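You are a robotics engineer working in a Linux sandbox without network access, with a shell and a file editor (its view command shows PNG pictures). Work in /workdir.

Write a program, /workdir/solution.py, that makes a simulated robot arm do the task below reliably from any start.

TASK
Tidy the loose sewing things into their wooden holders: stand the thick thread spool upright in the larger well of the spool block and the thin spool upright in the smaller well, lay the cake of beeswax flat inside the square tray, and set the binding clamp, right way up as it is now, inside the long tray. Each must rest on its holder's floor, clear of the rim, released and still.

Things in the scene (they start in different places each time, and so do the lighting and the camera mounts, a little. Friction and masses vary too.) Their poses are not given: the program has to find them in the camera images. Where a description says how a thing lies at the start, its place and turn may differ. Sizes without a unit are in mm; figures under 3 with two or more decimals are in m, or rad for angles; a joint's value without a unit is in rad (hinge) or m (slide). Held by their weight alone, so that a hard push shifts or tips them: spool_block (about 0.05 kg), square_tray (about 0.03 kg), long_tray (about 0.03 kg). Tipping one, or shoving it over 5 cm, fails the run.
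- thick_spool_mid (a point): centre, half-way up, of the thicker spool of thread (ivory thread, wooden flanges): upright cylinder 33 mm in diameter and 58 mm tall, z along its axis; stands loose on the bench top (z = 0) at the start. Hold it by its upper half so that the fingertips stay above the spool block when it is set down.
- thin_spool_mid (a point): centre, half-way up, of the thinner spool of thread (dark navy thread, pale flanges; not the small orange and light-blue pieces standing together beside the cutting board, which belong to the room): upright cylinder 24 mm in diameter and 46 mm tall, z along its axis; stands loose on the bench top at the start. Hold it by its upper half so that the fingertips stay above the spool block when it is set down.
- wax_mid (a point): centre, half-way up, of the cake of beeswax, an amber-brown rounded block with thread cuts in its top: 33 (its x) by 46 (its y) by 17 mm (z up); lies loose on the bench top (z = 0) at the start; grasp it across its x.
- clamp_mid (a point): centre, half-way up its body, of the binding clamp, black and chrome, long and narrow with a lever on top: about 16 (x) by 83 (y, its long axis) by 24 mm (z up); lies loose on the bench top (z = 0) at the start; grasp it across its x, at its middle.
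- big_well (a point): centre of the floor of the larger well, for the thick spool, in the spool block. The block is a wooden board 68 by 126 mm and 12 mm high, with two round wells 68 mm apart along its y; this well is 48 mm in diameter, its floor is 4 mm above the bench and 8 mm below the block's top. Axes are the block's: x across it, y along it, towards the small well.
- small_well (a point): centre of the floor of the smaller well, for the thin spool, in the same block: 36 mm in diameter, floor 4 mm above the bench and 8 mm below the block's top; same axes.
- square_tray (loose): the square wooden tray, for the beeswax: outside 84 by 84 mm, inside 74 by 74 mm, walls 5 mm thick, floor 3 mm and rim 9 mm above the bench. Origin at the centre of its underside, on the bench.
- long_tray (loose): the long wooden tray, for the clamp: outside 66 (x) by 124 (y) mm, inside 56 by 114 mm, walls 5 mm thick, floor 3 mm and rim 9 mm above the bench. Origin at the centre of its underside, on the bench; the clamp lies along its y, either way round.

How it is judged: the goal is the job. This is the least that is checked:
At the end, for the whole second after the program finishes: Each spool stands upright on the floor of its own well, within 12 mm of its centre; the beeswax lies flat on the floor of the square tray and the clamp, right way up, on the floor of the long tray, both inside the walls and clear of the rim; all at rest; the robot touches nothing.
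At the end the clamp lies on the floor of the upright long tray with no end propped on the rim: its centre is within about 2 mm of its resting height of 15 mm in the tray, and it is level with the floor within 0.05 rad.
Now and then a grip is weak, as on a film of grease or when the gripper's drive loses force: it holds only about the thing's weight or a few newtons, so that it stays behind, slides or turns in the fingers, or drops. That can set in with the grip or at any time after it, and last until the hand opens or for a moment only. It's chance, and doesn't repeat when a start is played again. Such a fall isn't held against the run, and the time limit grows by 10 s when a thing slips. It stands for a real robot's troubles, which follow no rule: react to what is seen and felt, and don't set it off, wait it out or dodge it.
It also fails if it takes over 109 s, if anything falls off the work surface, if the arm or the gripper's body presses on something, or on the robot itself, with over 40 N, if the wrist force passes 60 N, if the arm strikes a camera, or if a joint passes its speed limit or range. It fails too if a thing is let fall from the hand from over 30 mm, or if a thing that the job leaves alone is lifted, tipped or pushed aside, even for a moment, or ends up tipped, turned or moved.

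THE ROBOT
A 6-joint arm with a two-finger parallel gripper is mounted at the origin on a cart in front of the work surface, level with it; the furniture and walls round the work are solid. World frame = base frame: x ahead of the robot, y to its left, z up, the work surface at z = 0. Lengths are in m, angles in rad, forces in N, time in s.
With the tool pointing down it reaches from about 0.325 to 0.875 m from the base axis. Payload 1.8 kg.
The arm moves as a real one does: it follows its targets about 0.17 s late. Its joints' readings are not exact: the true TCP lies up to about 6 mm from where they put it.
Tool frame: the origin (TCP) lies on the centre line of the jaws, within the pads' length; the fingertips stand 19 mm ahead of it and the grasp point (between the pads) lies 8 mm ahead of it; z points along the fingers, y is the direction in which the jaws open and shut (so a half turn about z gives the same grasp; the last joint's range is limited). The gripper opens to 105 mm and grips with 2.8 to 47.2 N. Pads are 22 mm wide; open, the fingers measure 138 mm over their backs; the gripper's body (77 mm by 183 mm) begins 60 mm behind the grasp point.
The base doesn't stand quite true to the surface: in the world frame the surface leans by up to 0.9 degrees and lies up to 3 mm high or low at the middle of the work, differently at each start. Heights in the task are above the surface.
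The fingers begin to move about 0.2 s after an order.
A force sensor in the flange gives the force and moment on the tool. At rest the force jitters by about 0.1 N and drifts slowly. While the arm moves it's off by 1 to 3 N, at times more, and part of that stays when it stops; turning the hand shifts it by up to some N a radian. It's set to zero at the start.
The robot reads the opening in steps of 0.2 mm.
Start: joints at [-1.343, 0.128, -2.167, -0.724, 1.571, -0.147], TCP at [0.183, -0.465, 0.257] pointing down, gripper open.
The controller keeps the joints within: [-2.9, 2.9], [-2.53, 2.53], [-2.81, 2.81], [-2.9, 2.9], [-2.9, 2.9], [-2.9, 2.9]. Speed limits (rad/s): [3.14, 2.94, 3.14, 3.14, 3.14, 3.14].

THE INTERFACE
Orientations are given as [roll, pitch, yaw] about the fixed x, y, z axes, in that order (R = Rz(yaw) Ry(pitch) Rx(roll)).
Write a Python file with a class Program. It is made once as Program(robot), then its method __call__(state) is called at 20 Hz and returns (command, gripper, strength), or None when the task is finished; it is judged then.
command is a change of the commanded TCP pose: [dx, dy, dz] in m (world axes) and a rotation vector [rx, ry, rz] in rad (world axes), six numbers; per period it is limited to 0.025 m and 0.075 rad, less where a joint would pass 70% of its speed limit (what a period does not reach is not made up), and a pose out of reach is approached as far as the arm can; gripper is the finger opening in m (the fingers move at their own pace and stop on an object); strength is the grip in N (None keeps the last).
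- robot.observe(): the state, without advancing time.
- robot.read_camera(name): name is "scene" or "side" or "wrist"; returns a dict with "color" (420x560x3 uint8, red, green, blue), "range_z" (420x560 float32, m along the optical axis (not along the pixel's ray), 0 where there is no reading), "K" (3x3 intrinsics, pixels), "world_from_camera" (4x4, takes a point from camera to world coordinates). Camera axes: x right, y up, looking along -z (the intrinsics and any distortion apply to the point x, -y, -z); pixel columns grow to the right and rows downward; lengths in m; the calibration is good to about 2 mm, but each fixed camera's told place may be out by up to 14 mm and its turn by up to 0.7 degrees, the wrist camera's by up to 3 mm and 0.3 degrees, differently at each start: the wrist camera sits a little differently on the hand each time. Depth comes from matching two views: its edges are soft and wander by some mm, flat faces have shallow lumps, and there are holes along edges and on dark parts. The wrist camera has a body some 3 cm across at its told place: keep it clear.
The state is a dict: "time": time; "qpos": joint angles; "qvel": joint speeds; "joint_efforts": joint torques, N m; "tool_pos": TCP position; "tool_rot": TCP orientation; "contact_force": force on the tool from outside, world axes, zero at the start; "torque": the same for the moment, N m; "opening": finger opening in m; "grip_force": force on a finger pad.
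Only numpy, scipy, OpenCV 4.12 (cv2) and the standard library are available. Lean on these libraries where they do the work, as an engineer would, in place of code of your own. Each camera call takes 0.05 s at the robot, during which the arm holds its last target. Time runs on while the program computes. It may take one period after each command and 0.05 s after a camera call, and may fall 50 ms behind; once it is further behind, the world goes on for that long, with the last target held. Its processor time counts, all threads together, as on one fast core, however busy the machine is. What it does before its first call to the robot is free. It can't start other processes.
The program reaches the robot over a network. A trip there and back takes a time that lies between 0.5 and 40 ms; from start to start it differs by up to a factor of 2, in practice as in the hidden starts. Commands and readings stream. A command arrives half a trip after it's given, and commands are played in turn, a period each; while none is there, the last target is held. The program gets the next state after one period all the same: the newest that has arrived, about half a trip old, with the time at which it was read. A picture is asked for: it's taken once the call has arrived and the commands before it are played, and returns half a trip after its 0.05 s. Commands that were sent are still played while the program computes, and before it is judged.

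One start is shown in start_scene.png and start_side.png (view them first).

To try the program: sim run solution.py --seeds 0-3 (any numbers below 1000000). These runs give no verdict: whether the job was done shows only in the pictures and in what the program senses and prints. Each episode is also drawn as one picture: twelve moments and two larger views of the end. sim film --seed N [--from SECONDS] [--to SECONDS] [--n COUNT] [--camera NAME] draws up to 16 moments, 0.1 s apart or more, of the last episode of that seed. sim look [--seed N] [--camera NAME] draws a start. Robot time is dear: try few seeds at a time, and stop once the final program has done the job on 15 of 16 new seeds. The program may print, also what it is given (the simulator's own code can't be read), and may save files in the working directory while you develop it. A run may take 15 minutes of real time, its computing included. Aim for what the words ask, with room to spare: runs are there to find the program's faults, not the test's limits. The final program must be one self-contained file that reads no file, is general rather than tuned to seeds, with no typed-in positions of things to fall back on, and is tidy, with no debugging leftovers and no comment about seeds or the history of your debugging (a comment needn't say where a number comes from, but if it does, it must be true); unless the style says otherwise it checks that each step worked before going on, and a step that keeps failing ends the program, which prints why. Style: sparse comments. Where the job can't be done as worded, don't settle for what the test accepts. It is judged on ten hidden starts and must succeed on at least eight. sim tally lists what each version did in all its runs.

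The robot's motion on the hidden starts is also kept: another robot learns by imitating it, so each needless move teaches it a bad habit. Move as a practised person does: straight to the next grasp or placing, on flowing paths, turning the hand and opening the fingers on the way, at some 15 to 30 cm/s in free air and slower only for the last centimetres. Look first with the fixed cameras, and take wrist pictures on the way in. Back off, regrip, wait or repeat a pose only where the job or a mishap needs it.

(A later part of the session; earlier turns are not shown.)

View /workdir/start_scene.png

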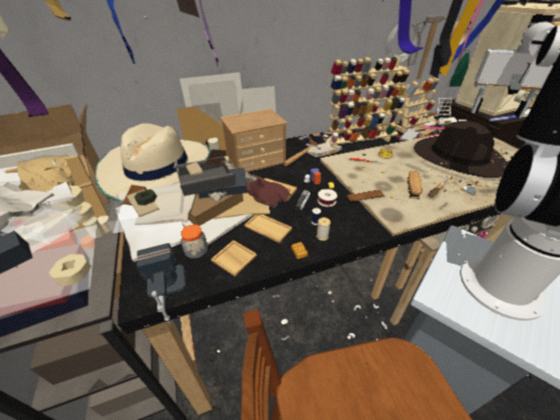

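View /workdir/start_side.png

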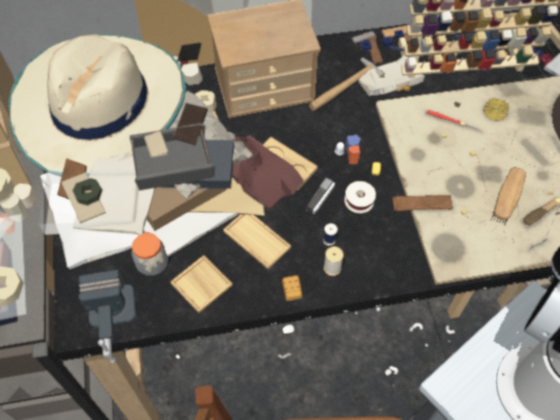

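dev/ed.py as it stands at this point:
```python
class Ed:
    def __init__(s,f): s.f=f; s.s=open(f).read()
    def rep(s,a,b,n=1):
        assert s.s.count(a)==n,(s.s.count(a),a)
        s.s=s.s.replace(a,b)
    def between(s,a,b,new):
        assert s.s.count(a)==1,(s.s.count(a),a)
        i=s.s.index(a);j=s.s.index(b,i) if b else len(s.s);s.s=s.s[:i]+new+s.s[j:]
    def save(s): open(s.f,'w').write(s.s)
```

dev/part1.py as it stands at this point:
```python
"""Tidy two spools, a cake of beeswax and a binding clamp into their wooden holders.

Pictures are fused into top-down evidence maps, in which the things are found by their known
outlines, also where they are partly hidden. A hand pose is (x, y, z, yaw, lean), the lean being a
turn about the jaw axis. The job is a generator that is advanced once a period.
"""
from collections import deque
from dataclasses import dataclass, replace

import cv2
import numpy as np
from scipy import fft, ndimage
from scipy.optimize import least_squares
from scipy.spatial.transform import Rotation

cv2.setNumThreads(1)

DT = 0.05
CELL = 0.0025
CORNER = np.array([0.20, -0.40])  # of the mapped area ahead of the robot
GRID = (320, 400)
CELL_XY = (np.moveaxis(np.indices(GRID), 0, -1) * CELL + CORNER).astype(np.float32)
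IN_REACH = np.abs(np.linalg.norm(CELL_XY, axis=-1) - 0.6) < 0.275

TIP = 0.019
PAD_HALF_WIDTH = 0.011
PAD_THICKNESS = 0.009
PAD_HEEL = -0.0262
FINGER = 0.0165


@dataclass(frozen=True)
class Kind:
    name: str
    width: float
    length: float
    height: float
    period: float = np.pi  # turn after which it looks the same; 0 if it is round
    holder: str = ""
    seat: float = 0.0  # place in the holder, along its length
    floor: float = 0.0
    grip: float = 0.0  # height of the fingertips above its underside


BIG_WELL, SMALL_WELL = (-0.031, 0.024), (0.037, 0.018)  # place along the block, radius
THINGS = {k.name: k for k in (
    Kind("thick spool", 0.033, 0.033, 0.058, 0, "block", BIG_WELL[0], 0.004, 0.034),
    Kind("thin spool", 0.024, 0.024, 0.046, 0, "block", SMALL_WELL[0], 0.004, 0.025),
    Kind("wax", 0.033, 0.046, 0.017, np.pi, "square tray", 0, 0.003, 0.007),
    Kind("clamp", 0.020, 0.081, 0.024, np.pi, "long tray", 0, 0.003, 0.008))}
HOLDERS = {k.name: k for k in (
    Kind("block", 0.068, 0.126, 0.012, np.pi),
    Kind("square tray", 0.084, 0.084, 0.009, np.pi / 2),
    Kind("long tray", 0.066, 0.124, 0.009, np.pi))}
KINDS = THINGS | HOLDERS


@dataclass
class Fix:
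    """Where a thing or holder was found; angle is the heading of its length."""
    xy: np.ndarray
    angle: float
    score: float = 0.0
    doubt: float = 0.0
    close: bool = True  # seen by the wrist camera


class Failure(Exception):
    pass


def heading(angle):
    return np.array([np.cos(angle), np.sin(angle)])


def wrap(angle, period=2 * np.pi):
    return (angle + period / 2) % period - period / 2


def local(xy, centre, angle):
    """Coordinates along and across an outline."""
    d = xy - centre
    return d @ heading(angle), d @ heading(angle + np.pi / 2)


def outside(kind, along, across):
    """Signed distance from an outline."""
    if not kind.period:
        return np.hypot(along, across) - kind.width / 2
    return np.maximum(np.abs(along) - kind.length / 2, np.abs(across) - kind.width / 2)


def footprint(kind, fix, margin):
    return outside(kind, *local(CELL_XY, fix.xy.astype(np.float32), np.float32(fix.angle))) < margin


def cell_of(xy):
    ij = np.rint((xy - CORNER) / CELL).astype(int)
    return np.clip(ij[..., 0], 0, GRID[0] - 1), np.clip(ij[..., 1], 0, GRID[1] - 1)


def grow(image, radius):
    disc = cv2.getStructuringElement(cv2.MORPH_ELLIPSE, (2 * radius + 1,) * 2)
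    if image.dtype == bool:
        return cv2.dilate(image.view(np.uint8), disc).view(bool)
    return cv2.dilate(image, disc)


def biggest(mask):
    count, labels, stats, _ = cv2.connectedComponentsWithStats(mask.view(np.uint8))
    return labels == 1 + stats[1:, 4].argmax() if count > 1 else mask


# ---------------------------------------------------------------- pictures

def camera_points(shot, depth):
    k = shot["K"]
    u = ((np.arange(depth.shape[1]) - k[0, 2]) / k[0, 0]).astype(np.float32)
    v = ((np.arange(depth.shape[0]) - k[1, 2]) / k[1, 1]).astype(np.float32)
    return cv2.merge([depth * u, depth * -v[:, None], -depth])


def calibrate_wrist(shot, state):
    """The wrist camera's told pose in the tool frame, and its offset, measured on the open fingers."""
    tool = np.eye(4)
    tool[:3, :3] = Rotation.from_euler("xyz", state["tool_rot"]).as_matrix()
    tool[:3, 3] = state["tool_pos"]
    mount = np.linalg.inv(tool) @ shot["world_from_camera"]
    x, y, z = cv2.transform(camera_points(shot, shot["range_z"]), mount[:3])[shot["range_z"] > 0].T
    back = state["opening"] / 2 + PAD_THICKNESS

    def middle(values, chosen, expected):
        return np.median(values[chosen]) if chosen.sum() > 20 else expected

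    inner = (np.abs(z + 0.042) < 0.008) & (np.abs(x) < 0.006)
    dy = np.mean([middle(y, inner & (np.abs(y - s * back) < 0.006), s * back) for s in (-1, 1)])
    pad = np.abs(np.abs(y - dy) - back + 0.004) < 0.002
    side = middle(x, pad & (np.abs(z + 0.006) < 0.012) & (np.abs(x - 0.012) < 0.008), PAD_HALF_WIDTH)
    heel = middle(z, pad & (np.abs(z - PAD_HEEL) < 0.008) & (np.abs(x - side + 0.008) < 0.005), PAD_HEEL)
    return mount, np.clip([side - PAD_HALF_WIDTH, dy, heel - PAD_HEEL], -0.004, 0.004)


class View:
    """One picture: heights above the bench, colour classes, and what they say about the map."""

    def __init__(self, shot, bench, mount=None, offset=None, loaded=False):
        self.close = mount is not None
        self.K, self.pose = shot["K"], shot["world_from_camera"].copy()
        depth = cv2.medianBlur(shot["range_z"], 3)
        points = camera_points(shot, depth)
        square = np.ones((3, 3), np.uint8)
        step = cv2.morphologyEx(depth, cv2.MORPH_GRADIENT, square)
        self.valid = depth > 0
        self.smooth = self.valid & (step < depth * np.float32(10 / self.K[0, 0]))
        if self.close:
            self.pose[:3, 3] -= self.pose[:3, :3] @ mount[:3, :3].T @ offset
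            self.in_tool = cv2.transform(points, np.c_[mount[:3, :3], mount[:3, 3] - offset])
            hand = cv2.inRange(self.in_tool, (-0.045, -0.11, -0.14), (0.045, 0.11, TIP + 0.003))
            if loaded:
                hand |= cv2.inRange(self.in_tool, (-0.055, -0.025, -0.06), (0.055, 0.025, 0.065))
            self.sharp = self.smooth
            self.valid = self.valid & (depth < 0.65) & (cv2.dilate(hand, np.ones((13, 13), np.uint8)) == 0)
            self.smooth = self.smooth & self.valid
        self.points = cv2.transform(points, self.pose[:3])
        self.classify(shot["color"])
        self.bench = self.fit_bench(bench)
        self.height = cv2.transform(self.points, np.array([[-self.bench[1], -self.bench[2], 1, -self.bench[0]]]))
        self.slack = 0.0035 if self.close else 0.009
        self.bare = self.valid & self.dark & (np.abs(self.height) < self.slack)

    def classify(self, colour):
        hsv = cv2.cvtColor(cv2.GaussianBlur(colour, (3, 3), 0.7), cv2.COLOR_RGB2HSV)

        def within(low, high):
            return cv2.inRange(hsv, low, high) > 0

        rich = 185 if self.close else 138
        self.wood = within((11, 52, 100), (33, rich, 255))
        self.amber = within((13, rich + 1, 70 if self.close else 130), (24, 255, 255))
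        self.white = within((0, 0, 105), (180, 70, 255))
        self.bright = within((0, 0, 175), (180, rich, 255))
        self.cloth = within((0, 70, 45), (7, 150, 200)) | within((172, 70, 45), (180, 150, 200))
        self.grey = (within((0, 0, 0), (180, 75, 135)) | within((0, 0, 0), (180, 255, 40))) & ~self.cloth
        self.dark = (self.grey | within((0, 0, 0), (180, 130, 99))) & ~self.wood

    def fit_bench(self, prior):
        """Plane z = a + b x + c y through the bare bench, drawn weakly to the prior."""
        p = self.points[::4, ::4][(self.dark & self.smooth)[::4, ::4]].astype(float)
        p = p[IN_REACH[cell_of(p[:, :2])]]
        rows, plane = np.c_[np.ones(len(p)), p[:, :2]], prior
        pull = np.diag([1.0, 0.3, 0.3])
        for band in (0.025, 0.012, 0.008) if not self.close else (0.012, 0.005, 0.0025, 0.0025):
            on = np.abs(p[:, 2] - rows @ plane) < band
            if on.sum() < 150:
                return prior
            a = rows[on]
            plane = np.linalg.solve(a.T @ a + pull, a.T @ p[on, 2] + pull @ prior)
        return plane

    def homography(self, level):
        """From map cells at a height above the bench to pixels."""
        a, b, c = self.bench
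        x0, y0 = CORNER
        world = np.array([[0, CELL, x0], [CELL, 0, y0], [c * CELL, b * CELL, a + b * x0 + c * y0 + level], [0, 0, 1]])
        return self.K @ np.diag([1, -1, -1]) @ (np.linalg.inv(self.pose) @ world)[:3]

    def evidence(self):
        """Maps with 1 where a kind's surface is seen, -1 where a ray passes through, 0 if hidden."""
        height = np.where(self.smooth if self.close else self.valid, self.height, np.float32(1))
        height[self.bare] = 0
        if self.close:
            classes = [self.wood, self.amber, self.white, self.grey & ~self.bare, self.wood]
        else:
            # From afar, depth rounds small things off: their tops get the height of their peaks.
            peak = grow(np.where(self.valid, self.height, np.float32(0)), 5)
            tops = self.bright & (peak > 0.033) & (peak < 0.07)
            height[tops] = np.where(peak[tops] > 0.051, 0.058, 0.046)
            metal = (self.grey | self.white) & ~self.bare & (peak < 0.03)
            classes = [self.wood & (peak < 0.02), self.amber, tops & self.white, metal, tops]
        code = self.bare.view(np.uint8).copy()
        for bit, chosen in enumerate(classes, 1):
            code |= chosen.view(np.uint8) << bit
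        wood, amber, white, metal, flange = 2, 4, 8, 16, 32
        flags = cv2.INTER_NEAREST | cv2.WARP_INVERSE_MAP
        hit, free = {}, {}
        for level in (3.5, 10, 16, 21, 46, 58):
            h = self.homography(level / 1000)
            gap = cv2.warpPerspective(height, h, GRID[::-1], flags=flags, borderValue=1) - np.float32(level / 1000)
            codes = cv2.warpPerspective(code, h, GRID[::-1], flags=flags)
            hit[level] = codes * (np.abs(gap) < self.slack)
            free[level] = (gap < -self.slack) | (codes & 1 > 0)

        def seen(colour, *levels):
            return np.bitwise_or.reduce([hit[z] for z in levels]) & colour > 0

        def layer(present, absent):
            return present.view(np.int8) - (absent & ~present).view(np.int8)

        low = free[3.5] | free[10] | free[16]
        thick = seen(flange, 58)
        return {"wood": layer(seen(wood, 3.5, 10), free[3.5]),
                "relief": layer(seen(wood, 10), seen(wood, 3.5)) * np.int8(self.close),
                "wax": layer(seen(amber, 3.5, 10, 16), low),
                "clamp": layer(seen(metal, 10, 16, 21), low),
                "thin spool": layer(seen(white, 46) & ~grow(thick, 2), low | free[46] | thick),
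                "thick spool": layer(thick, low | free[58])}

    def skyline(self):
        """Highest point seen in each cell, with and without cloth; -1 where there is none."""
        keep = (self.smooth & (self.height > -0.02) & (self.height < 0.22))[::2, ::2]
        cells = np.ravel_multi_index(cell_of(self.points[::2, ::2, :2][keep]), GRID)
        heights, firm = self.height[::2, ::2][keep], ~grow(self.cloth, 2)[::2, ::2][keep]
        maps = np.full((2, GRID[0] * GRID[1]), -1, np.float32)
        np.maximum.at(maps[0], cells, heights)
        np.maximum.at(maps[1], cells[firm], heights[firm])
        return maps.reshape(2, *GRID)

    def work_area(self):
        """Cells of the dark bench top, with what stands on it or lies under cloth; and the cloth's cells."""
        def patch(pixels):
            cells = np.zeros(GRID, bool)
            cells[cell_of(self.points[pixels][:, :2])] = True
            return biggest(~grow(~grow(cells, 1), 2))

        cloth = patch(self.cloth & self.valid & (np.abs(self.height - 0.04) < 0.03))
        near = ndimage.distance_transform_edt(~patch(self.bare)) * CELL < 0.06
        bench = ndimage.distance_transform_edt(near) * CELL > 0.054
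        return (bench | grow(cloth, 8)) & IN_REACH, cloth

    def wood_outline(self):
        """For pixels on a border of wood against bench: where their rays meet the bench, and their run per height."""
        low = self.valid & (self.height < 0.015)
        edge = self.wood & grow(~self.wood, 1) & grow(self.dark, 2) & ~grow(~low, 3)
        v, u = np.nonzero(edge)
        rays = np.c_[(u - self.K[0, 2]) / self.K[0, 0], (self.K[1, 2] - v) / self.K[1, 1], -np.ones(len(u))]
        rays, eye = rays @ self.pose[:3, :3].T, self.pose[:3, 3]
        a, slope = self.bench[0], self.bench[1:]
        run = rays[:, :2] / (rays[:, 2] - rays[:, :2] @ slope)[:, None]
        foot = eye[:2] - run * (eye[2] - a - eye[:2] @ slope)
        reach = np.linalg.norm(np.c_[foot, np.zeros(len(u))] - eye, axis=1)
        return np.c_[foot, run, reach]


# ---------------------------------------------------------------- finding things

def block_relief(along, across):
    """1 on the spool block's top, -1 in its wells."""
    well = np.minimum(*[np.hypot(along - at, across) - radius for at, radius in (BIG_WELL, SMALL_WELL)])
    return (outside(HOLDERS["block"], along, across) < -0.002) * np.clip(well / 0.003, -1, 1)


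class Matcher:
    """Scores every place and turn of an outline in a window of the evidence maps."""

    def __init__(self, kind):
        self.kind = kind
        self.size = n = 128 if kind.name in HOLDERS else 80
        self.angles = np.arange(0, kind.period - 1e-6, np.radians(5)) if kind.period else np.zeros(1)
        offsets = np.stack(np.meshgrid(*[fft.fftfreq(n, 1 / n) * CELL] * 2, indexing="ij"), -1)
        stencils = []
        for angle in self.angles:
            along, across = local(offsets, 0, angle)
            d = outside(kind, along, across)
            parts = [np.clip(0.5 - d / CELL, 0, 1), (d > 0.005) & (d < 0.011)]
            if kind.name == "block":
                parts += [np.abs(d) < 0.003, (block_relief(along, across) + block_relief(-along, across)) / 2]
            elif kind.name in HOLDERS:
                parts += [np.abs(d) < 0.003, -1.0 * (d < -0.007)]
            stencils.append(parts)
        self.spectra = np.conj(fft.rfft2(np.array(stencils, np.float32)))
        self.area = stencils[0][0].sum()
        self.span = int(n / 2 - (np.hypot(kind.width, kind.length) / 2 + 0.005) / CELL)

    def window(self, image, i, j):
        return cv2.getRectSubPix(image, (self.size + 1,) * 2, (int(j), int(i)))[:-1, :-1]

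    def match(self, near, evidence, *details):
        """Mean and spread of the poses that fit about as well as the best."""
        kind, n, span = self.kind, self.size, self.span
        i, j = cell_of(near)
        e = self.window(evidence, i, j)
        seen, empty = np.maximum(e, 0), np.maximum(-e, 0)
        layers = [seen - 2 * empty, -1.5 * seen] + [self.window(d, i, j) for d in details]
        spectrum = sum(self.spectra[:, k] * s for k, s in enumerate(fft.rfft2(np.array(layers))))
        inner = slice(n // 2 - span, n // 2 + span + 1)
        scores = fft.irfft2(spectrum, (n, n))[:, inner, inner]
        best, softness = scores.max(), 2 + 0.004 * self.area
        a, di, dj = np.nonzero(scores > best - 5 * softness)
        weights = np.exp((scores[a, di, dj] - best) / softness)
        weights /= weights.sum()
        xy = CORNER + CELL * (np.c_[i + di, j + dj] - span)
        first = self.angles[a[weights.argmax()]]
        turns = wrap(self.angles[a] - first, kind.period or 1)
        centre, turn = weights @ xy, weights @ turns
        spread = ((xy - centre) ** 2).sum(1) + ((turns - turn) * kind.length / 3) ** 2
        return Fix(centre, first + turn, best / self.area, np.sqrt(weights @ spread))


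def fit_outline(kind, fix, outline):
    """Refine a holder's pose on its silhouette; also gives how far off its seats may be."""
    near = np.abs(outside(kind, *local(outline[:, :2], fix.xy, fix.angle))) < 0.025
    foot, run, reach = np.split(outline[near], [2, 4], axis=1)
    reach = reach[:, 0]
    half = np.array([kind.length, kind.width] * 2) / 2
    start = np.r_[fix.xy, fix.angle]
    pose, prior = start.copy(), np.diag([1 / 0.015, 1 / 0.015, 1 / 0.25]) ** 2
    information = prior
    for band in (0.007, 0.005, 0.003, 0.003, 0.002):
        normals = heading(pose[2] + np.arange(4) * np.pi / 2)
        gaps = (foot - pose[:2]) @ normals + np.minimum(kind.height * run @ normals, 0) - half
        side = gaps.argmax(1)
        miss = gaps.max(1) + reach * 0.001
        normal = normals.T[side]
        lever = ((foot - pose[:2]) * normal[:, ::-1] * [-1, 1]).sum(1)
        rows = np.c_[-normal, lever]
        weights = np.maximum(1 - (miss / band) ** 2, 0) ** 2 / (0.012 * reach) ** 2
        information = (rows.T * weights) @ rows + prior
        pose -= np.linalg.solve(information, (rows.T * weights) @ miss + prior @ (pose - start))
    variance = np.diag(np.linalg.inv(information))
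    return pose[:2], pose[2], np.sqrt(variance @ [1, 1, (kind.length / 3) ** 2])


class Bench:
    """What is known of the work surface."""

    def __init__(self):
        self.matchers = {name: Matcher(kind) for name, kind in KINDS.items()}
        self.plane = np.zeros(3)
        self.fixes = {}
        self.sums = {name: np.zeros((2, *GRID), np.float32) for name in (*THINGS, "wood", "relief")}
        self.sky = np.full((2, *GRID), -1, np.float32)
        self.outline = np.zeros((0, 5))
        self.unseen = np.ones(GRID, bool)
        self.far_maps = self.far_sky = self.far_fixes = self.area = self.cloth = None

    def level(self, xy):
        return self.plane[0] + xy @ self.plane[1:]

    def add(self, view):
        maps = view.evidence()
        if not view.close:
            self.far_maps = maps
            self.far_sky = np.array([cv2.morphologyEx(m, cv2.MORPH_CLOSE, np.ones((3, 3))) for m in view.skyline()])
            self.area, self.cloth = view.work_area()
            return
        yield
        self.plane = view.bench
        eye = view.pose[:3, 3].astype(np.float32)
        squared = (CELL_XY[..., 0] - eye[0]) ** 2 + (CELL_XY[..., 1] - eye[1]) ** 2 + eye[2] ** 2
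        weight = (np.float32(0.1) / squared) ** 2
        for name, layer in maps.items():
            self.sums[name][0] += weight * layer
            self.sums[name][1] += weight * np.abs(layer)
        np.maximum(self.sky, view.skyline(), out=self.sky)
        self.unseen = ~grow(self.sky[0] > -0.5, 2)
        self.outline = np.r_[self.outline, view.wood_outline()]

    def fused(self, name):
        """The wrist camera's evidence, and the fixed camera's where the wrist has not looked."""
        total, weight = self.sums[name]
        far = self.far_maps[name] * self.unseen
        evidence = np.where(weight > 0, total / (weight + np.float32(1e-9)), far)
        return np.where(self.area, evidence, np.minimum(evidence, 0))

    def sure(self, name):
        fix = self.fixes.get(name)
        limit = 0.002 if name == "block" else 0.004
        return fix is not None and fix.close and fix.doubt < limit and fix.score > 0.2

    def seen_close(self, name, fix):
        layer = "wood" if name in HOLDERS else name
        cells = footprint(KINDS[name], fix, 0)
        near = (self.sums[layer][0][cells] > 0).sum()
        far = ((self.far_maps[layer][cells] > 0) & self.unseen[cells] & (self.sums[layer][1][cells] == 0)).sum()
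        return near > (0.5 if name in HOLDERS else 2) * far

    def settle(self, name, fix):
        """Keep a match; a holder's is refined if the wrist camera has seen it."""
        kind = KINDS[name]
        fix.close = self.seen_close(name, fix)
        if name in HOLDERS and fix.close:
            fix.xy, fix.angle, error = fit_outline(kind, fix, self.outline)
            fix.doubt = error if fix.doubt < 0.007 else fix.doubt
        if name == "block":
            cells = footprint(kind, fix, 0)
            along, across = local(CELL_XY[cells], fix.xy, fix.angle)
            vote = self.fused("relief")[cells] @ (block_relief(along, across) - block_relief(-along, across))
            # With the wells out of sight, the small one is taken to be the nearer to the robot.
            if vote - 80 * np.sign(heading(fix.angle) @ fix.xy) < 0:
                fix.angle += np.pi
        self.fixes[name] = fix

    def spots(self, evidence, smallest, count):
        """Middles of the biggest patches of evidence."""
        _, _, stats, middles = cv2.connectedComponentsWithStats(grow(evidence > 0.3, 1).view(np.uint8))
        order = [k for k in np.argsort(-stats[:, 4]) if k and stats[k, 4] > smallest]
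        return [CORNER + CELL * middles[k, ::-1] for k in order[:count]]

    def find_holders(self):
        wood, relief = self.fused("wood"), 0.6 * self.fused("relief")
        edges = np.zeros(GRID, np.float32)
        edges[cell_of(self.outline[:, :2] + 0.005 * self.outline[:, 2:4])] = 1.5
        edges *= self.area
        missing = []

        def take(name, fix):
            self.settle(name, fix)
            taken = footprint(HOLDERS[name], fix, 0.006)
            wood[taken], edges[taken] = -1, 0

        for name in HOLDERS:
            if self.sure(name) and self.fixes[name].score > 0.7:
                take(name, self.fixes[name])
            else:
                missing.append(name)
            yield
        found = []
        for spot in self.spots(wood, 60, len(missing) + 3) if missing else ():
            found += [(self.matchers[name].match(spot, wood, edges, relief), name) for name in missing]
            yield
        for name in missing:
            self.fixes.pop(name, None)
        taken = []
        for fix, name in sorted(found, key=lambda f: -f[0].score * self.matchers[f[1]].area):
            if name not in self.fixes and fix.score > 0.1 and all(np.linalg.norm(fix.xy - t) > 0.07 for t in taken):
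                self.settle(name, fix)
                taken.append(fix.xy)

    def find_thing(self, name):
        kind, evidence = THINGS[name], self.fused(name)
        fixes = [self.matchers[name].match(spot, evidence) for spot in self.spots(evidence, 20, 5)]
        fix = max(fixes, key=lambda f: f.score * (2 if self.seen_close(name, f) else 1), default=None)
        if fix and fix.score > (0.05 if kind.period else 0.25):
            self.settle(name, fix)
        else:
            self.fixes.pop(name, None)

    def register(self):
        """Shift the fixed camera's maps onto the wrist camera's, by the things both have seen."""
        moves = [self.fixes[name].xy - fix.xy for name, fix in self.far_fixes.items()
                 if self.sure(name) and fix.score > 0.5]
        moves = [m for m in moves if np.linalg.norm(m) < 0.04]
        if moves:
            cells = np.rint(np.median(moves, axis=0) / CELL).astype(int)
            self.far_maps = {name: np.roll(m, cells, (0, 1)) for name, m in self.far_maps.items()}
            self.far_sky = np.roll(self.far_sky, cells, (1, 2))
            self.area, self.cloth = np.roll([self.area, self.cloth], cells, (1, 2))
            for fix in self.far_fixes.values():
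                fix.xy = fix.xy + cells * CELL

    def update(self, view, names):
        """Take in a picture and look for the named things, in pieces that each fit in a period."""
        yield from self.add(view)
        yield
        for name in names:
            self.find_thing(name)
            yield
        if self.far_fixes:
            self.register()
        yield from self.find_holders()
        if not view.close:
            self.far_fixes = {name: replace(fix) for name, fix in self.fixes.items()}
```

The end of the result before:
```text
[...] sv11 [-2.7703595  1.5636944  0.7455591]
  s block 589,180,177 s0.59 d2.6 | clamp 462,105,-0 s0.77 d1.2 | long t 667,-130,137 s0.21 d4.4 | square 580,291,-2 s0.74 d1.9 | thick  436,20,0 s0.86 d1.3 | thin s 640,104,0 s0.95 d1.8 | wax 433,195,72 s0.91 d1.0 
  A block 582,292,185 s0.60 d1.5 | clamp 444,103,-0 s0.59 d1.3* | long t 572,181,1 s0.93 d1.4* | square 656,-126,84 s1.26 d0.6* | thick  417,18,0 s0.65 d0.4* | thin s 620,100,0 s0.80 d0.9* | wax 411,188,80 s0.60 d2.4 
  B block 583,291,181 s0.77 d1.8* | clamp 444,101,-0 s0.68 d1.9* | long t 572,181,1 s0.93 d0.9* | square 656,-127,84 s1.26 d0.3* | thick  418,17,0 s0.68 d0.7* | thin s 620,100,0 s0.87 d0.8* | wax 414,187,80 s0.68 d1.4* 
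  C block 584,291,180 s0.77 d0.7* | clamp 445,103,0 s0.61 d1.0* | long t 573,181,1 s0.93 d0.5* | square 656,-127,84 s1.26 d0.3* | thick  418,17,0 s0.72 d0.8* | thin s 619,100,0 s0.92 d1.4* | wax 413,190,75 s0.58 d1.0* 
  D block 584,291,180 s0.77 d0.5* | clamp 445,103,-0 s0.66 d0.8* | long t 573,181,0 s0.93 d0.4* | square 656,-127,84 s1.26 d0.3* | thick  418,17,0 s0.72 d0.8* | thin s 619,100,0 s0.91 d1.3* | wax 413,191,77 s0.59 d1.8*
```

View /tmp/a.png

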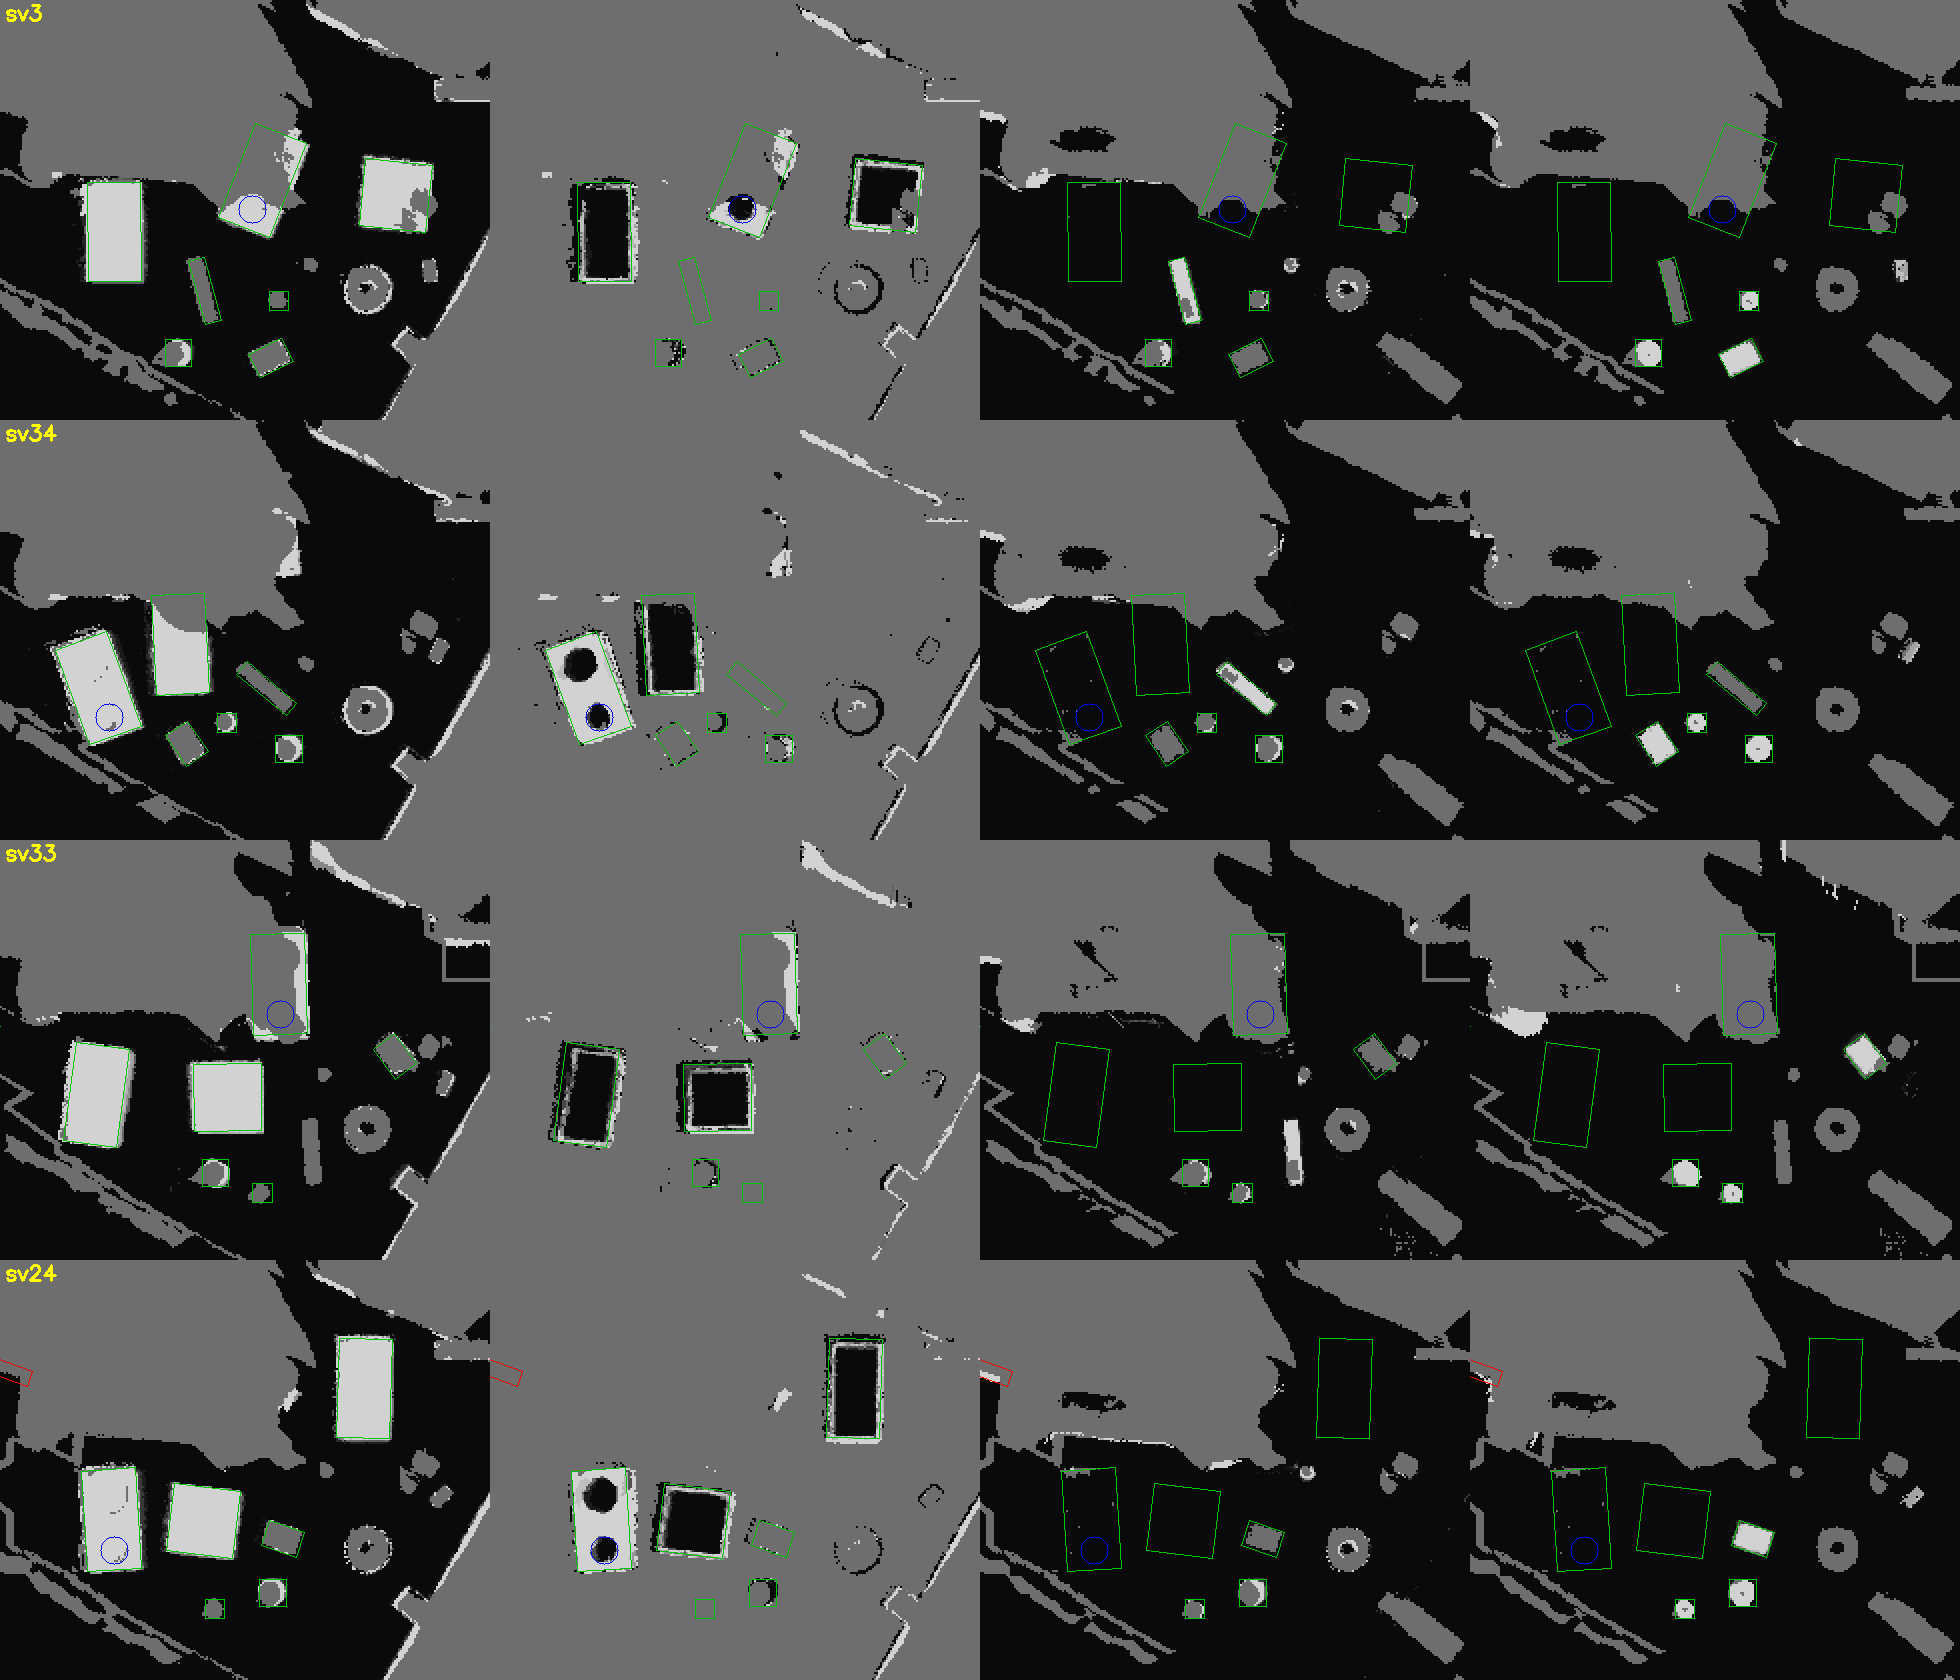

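```bash
cd /workdir/dev; python3 - <<'E'
from ed import Ed
e=Ed('part1.py')
e.rep("* CELL < 0.06\n","* CELL < 0.09\n")
e.rep("* CELL > 0.054","* CELL > 0.078")
e.rep("return (bench | grow(cloth, 8)) & IN_REACH, cloth","return (bench | grow(cloth, 6)) & IN_REACH, cloth")
e.rep("metal = (self.grey | self.white) & ~self.bare & (peak < 0.03)","metal = (self.grey | self.white) & ~self.bare & ~grow(self.wood, 3) & (peak < 0.03)")
e.rep("self.wood & (peak < 0.02)","self.wood & (height < 0.016)")
e.rep('''        evidence = np.where(weight > 0, total / (weight + np.float32(1e-9)), far)
        return np.where(self.area, evidence, np.minimum(evidence, 0))
''','''        return np.where(weight > 0, total / (weight + np.float32(1e-9)), far)
''')
e.rep("grow(evidence > 0.3, 1)","grow((evidence > 0.3) & self.area, 1)")
e.rep("        edges *= self.area\n","")
e.rep("def match(self, near, evidence, *details)","def match(self, near, area, evidence, *details)")
e.rep("[:, inner, inner]\n","[:, inner, inner]\n        scores -= self.area * (1 - self.window(area.astype(np.float32), i, j)[inner, inner])\n")
e.rep("match(spot, wood,","match(spot, self.area, wood,")
e.rep("match(spot, evidence) for","match(spot, area, evidence) for")
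e.rep("        fixes = [self.matchers","        area = self.area & ~grow(self.far_sky[1] > 0.072, 8)\n        fixes = [self.matchers")
e.rep("self.spots(wood, 60, len(missing) + 3)","self.spots(wood, 40, len(missing) + 5)")
e.save()
E
python3 tp.py part1 sv3 sv24 sv28 sv34 sv33 sv8 sv11 | cut -c1-250| grep -v mov
```

```text
sv3 [-0.32551402  1.1583977  -0.8318685 ]
  s block 574,289,180 s0.99 d1.8 | clamp 500,180,15 s0.81 d0.5 | long t 630,106,159 s0.17 d4.1 | square 617,-59,85 s0.84 d1.8 | thick  420,213,0 s0.81 d1.1 | thin s 487,88,0 s0.76 d0.9 | wax 415,100,115 s0.87 d1.2 [5, 28, 9, 7, 8, 11, 0, 0, 0, 13, 12
  A block 574,289,180 s0.99 d1.8 | clamp 497,180,15 s0.55 d0.3* | long t 633,109,158 s0.23 d1.2* | square 618,-58,84 s1.06 d0.5* | thick  420,214,0 s0.53 d1.2 | thin s 487,88,0 s0.40 d1.5* | wax 415,98,115 s0.53 d1.1* [5, 8, 4, 7, 6, 6, 11, 1, 2, 0, 
  B block 635,109,158 s0.48 d0.6* | clamp 498,180,14 s0.60 d1.1* | long t 571,294,-0 s1.05 d1.8* | square 617,-58,84 s1.06 d0.3* | thick  421,215,0 s0.37 d1.5 | thin s 487,88,0 s0.43 d1.4* | wax 415,97,114 s0.59 d0.9* [6, 9, 4, 6, 6, 9, 12, 1, 3, 1, 
  C block 635,108,159 s0.64 d0.5* | clamp 497,180,15 s0.64 d0.7* | long t 571,293,0 s1.05 d0.6* | square 617,-59,84 s1.06 d0.2* | thick  420,213,0 s0.73 d1.1* | thin s 485,87,0 s0.63 d0.8* | wax 413,98,117 s0.61 d1.0* [7, 9, 4, 6, 4, 8, 11, 1, 3, 1, 
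  D block 635,108,159 s0.65 d0.4* | clamp 497,180,15 s0.70 d0.7* | long t 571,293,1 s1.05 d0.4* | square 617,-59,84 s1.06 d0.2* | thick  420,213,0 s0.79 d0.8* | thin s 485,87,0 s0.61 d0.9* | wax 414,98,116 s0.64 d1.5* [5, 9, 4, 6, 4, 8, 11, 1, 3, 2, 
sv24 [ 1.7053475  -1.2542735   0.77429414]
  s block 707,-30,180 s1.00 d1.1 | clamp 651,239,90 s0.37 d3.7 | long t 545,285,5 s0.92 d1.0 | square 542,172,84 s0.99 d1.5 | thick  450,88,0 s0.76 d0.3 | thin s 433,160,0 s0.81 d0.5 | wax 523,73,70 s0.89 d1.9 
  A block 535,293,185 s0.96 d1.0 | clamp 651,239,90 s0.37 d3.7 | long t 701,-19,-1 s0.89 d0.8* | square 535,184,83 s1.31 d1.3* | wax 514,81,71 s0.49 d1.9* 
  B block 538,297,183 s1.00 d3.3 | clamp 652,340,97 s0.32 d2.1 | long t 702,-19,-1 s0.89 d0.4* | square 535,183,83 s1.31 d0.7* | thick  445,96,0 s0.60 d1.5* | wax 514,81,71 s0.58 d1.8* 
  C block 537,296,184 s1.13 d0.6* | clamp 652,338,97 s0.31 d3.5 | long t 701,-19,-1 s0.89 d0.3* | square 535,183,83 s1.31 d0.4* | thick  445,95,0 s0.80 d0.3* | thin s 425,168,0 s0.61 d0.5* | wax 512,82,73 s0.61 d1.2* 
  D block 537,297,183 s1.13 d0.5* | clamp 650,298,80 s0.26 d0.3 | long t 701,-19,-1 s0.89 d0.3* | square 535,182,83 s1.31 d0.3* | thick  445,95,0 s0.81 d0.4* | thin s 425,168,0 s0.67 d0.2* | wax 512,83,72 s0.68 d0.8* 
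sv28 [ 0.674217  -0.4329458  1.3928432]
  s block 534,304,185 s0.98 d1.7 | clamp 408,217,105 s0.73 d0.9 | long t 524,161,159 s0.92 d2.2 | square 683,-36,10 s0.98 d1.4 | thick  418,17,0 s0.75 d0.7 | thin s 473,70,0 s0.82 d0.0 
  A block 524,158,158 s1.38 d1.1* | clamp 410,211,105 s0.47 d1.7 | long t 536,299,5 s0.98 d1.7 | square 685,-39,8 s1.02 d0.6* | thick  420,10,0 s0.65 d0.3* | thin s 473,64,0 s0.48 d1.2* 
  B block 524,159,158 s1.38 d0.7* | clamp 410,207,109 s0.44 d1.5 | long t 534,300,6 s1.01 d1.9* | square 684,-38,8 s1.02 d0.3* | thick  421,10,0 s0.68 d1.5* | thin s 473,63,0 s0.57 d1.6* 
  C block 523,159,158 s1.38 d0.3* | clamp 410,207,110 s0.55 d0.4* | long t 533,300,6 s1.01 d0.5* | square 684,-38,8 s1.02 d0.2* | thick  420,10,0 s0.71 d0.7* | thin s 473,63,0 s0.67 d1.1* | wax 628,108,50 s0.08 d3.6 
  D block 524,158,158 s1.38 d0.3* | clamp 410,207,110 s0.65 d0.3* | long t 533,300,6 s1.01 d0.4* | square 684,-38,8 s1.02 d0.2* | thick  420,10,0 s0.71 d0.7* | thin s 473,63,0 s0.67 d1.1* | wax 628,108,50 s0.08 d3.6 
sv34 [-2.5395937  -0.6789416   0.03966503]
  s block 525,310,200 s0.94 d0.8 | clamp 525,105,45 s0.82 d0.7 | long t 573,209,2 s0.87 d2.5 | thick  442,77,0 s0.64 d0.3 | thin s 478,154,0 s0.73 d1.6 | wax 452,203,31 s0.89 d0.9 
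  A block 530,310,200 s0.94 d0.8 | clamp 525,105,50 s0.47 d0.5* | long t 580,211,4 s1.08 d2.2* | thick  450,77,0 s0.69 d1.2* | thin s 483,155,0 s0.27 d1.4* | wax 457,202,33 s0.29 d1.1* 
  B block 526,313,200 s1.06 d1.7* | clamp 525,104,50 s0.56 d1.5* | long t 580,212,4 s1.08 d1.0* | square 708,111,8 s0.12 d1.5 | thick  450,75,0 s0.75 d1.1* | thin s 483,154,0 s0.39 d1.6* | wax 457,202,32 s0.29 d1.5* 
  C block 526,314,200 s1.06 d0.5* | clamp 525,103,50 s0.62 d0.8* | long t 581,212,4 s1.08 d0.6* | square 708,111,8 s0.11 d1.5 | thick  450,75,0 s0.83 d0.5* | thin s 482,153,0 s0.65 d0.5* | wax 456,202,33 s0.60 d1.6* 
  D block 526,313,200 s1.06 d0.4* | clamp 525,103,50 s0.59 d1.1* | long t 581,211,3 s1.08 d0.4* | square 708,111,8 s0.12 d1.5 | thick  450,75,0 s0.82 d0.3* | thin s 482,153,0 s0.64 d0.4* | wax 456,202,33 s0.62 d1.5* 
sv33 [1.9435995 0.8198917 1.0138713]
  s block 533,314,171 s0.98 d2.2 | clamp 462,50,10 s0.69 d1.2 | square 530,152,0 s0.96 d1.0 | thick  435,170,0 s0.94 d0.2 | thin s 410,112,0 s0.73 d0.6 | wax 580,-55,36 s0.55 d0.9 
  top block 449,-120,310 s0.14 d1.4 | clamp 473,45,5 s0.47 d1.2* | long t 544,318,170 s1.06 d0.8* | square 541,153,1 s1.10 d0.4* | thick  445,167,0 s0.69 d0.2* | thin s 420,110,0 s0.45 d0.9* | wax 594,-56,41 s0.67 d1.8* 
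  right block 684,88,182 s0.35 d1.2* | clamp 473,45,5 s0.55 d1.1* | long t 544,318,171 s1.06 d0.9* | square 541,153,1 s1.10 d0.4* | thick  445,167,0 s0.69 d0.2* | thin s 420,110,0 s0.53 d1.1* | wax 593,-58,39 s0.63 d1.2* 
  front20 block 684,88,182 s0.35 d1.1* | clamp 472,45,5 s0.54 d1.0* | long t 543,316,173 s1.06 d0.6* | square 540,152,1 s1.10 d0.3* | thick  445,167,0 s0.78 d1.0* | thin s 420,109,0 s0.59 d1.3* | wax 592,-58,39 s0.66 d1.1* 
  front37 block 681,88,182 s0.34 d0.8* | clamp 471,45,5 s0.50 d1.2* | long t 543,316,173 s1.06 d0.5* | square 540,152,1 s1.10 d0.3* | thick  445,167,0 s0.80 d1.2* | thin s 420,108,0 s0.63 d1.2* | wax 591,-58,36 s0.66 d1.6* 
  front50 block 681,88,182 s0.35 d0.6* | clamp 470,45,5 s0.49 d1.0* | long t 543,316,172 s1.06 d0.5* | square 540,151,1 s1.10 d0.2* | thick  445,167,0 s0.80 d1.2* | thin s 420,108,0 s0.63 d1.2* | wax 591,-58,36 s0.66 d1.6* 
sv8 [-1.3869852  -0.3748592  -0.56590885]
  s block 573,159,175 s0.83 d1.5 | clamp 528,47,95 s0.55 d0.9 | thick  425,35,0 s0.83 d0.3 | thin s 480,83,0 s0.76 d0.4 | wax 422,108,65 s0.95 d1.0 
  A block 597,293,165 s0.79 d1.2 | clamp 643,221,74 s0.18 d1.6 | long t 579,179,-4 s1.00 d1.3* | square 659,62,-2 s0.60 d1.6* | thick  431,52,0 s0.65 d1.6* | thin s 485,102,0 s0.63 d1.0* | wax 425,124,67 s0.09 d1.6 
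  B block 598,297,168 s0.95 d2.2 | clamp 535,67,82 s0.39 d1.5* | long t 579,179,-4 s1.00 d0.9* | square 659,63,-2 s0.82 d0.6* | thick  432,50,0 s0.72 d1.3* | thin s 485,102,0 s0.62 d1.2* | wax 427,122,68 s0.48 d1.9* 
  C block 599,296,168 s0.96 d0.8* | clamp 535,68,80 s0.59 d0.8* | long t 580,179,-4 s1.00 d0.5* | square 658,62,-2 s0.82 d0.5* | thick  430,52,0 s0.79 d1.0* | thin s 485,102,0 s0.52 d0.7* | wax 425,125,67 s0.56 d1.3* 
  D block 599,296,168 s0.96 d0.5* | clamp 535,68,80 s0.60 d1.1* | long t 580,179,-4 s1.00 d0.4* | square 658,62,-2 s0.82 d0.5* | thick  430,52,0 s0.79 d1.0* | thin s 485,102,0 s0.57 d0.7* | wax 425,126,67 s0.63 d1.4* 
sv11 [-2.7703595  1.5636944  0.7455591]
  s block 600,293,181 s0.88 d1.9 | clamp 462,105,-0 s0.77 d1.2 | long t 589,183,0 s0.87 d1.3 | square 679,-128,85 s0.71 d1.4 | thick  436,20,0 s0.86 d1.3 | thin s 640,105,0 s0.95 d1.2 | wax 433,195,72 s0.91 d1.0 
  A block 580,290,181 s0.88 d1.9 | clamp 444,103,-0 s0.59 d1.3* | long t 572,181,1 s1.11 d1.4* | square 656,-126,84 s1.27 d0.6* | thick  417,18,0 s0.65 d0.4* | thin s 620,102,0 s0.66 d1.3* | wax 411,188,80 s0.60 d2.4 
  B block 583,291,181 s1.00 d1.8* | clamp 444,101,-0 s0.68 d1.9* | long t 572,181,1 s1.11 d0.9* | square 656,-127,84 s1.27 d0.3* | thick  418,17,0 s0.68 d0.7* | thin s 620,98,0 s0.80 d0.9* | wax 414,187,80 s0.68 d1.4* 
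  C block 584,291,180 s1.00 d0.7* | clamp 445,103,0 s0.61 d1.0* | long t 573,181,1 s1.11 d0.5* | square 656,-127,84 s1.27 d0.3* | thick  418,17,0 s0.72 d0.8* | thin s 618,100,0 s0.92 d1.1* | wax 413,190,75 s0.58 d1.0* 
  D block 584,291,180 s1.00 d0.5* | clamp 445,103,-0 s0.66 d0.8* | long t 573,181,0 s1.11 d0.4* | square 656,-127,84 s1.27 d0.3* | thick  418,17,0 s0.72 d0.8* | thin s 618,100,0 s0.88 d1.5* | wax 413,191,77 s0.59 d1.8*
```

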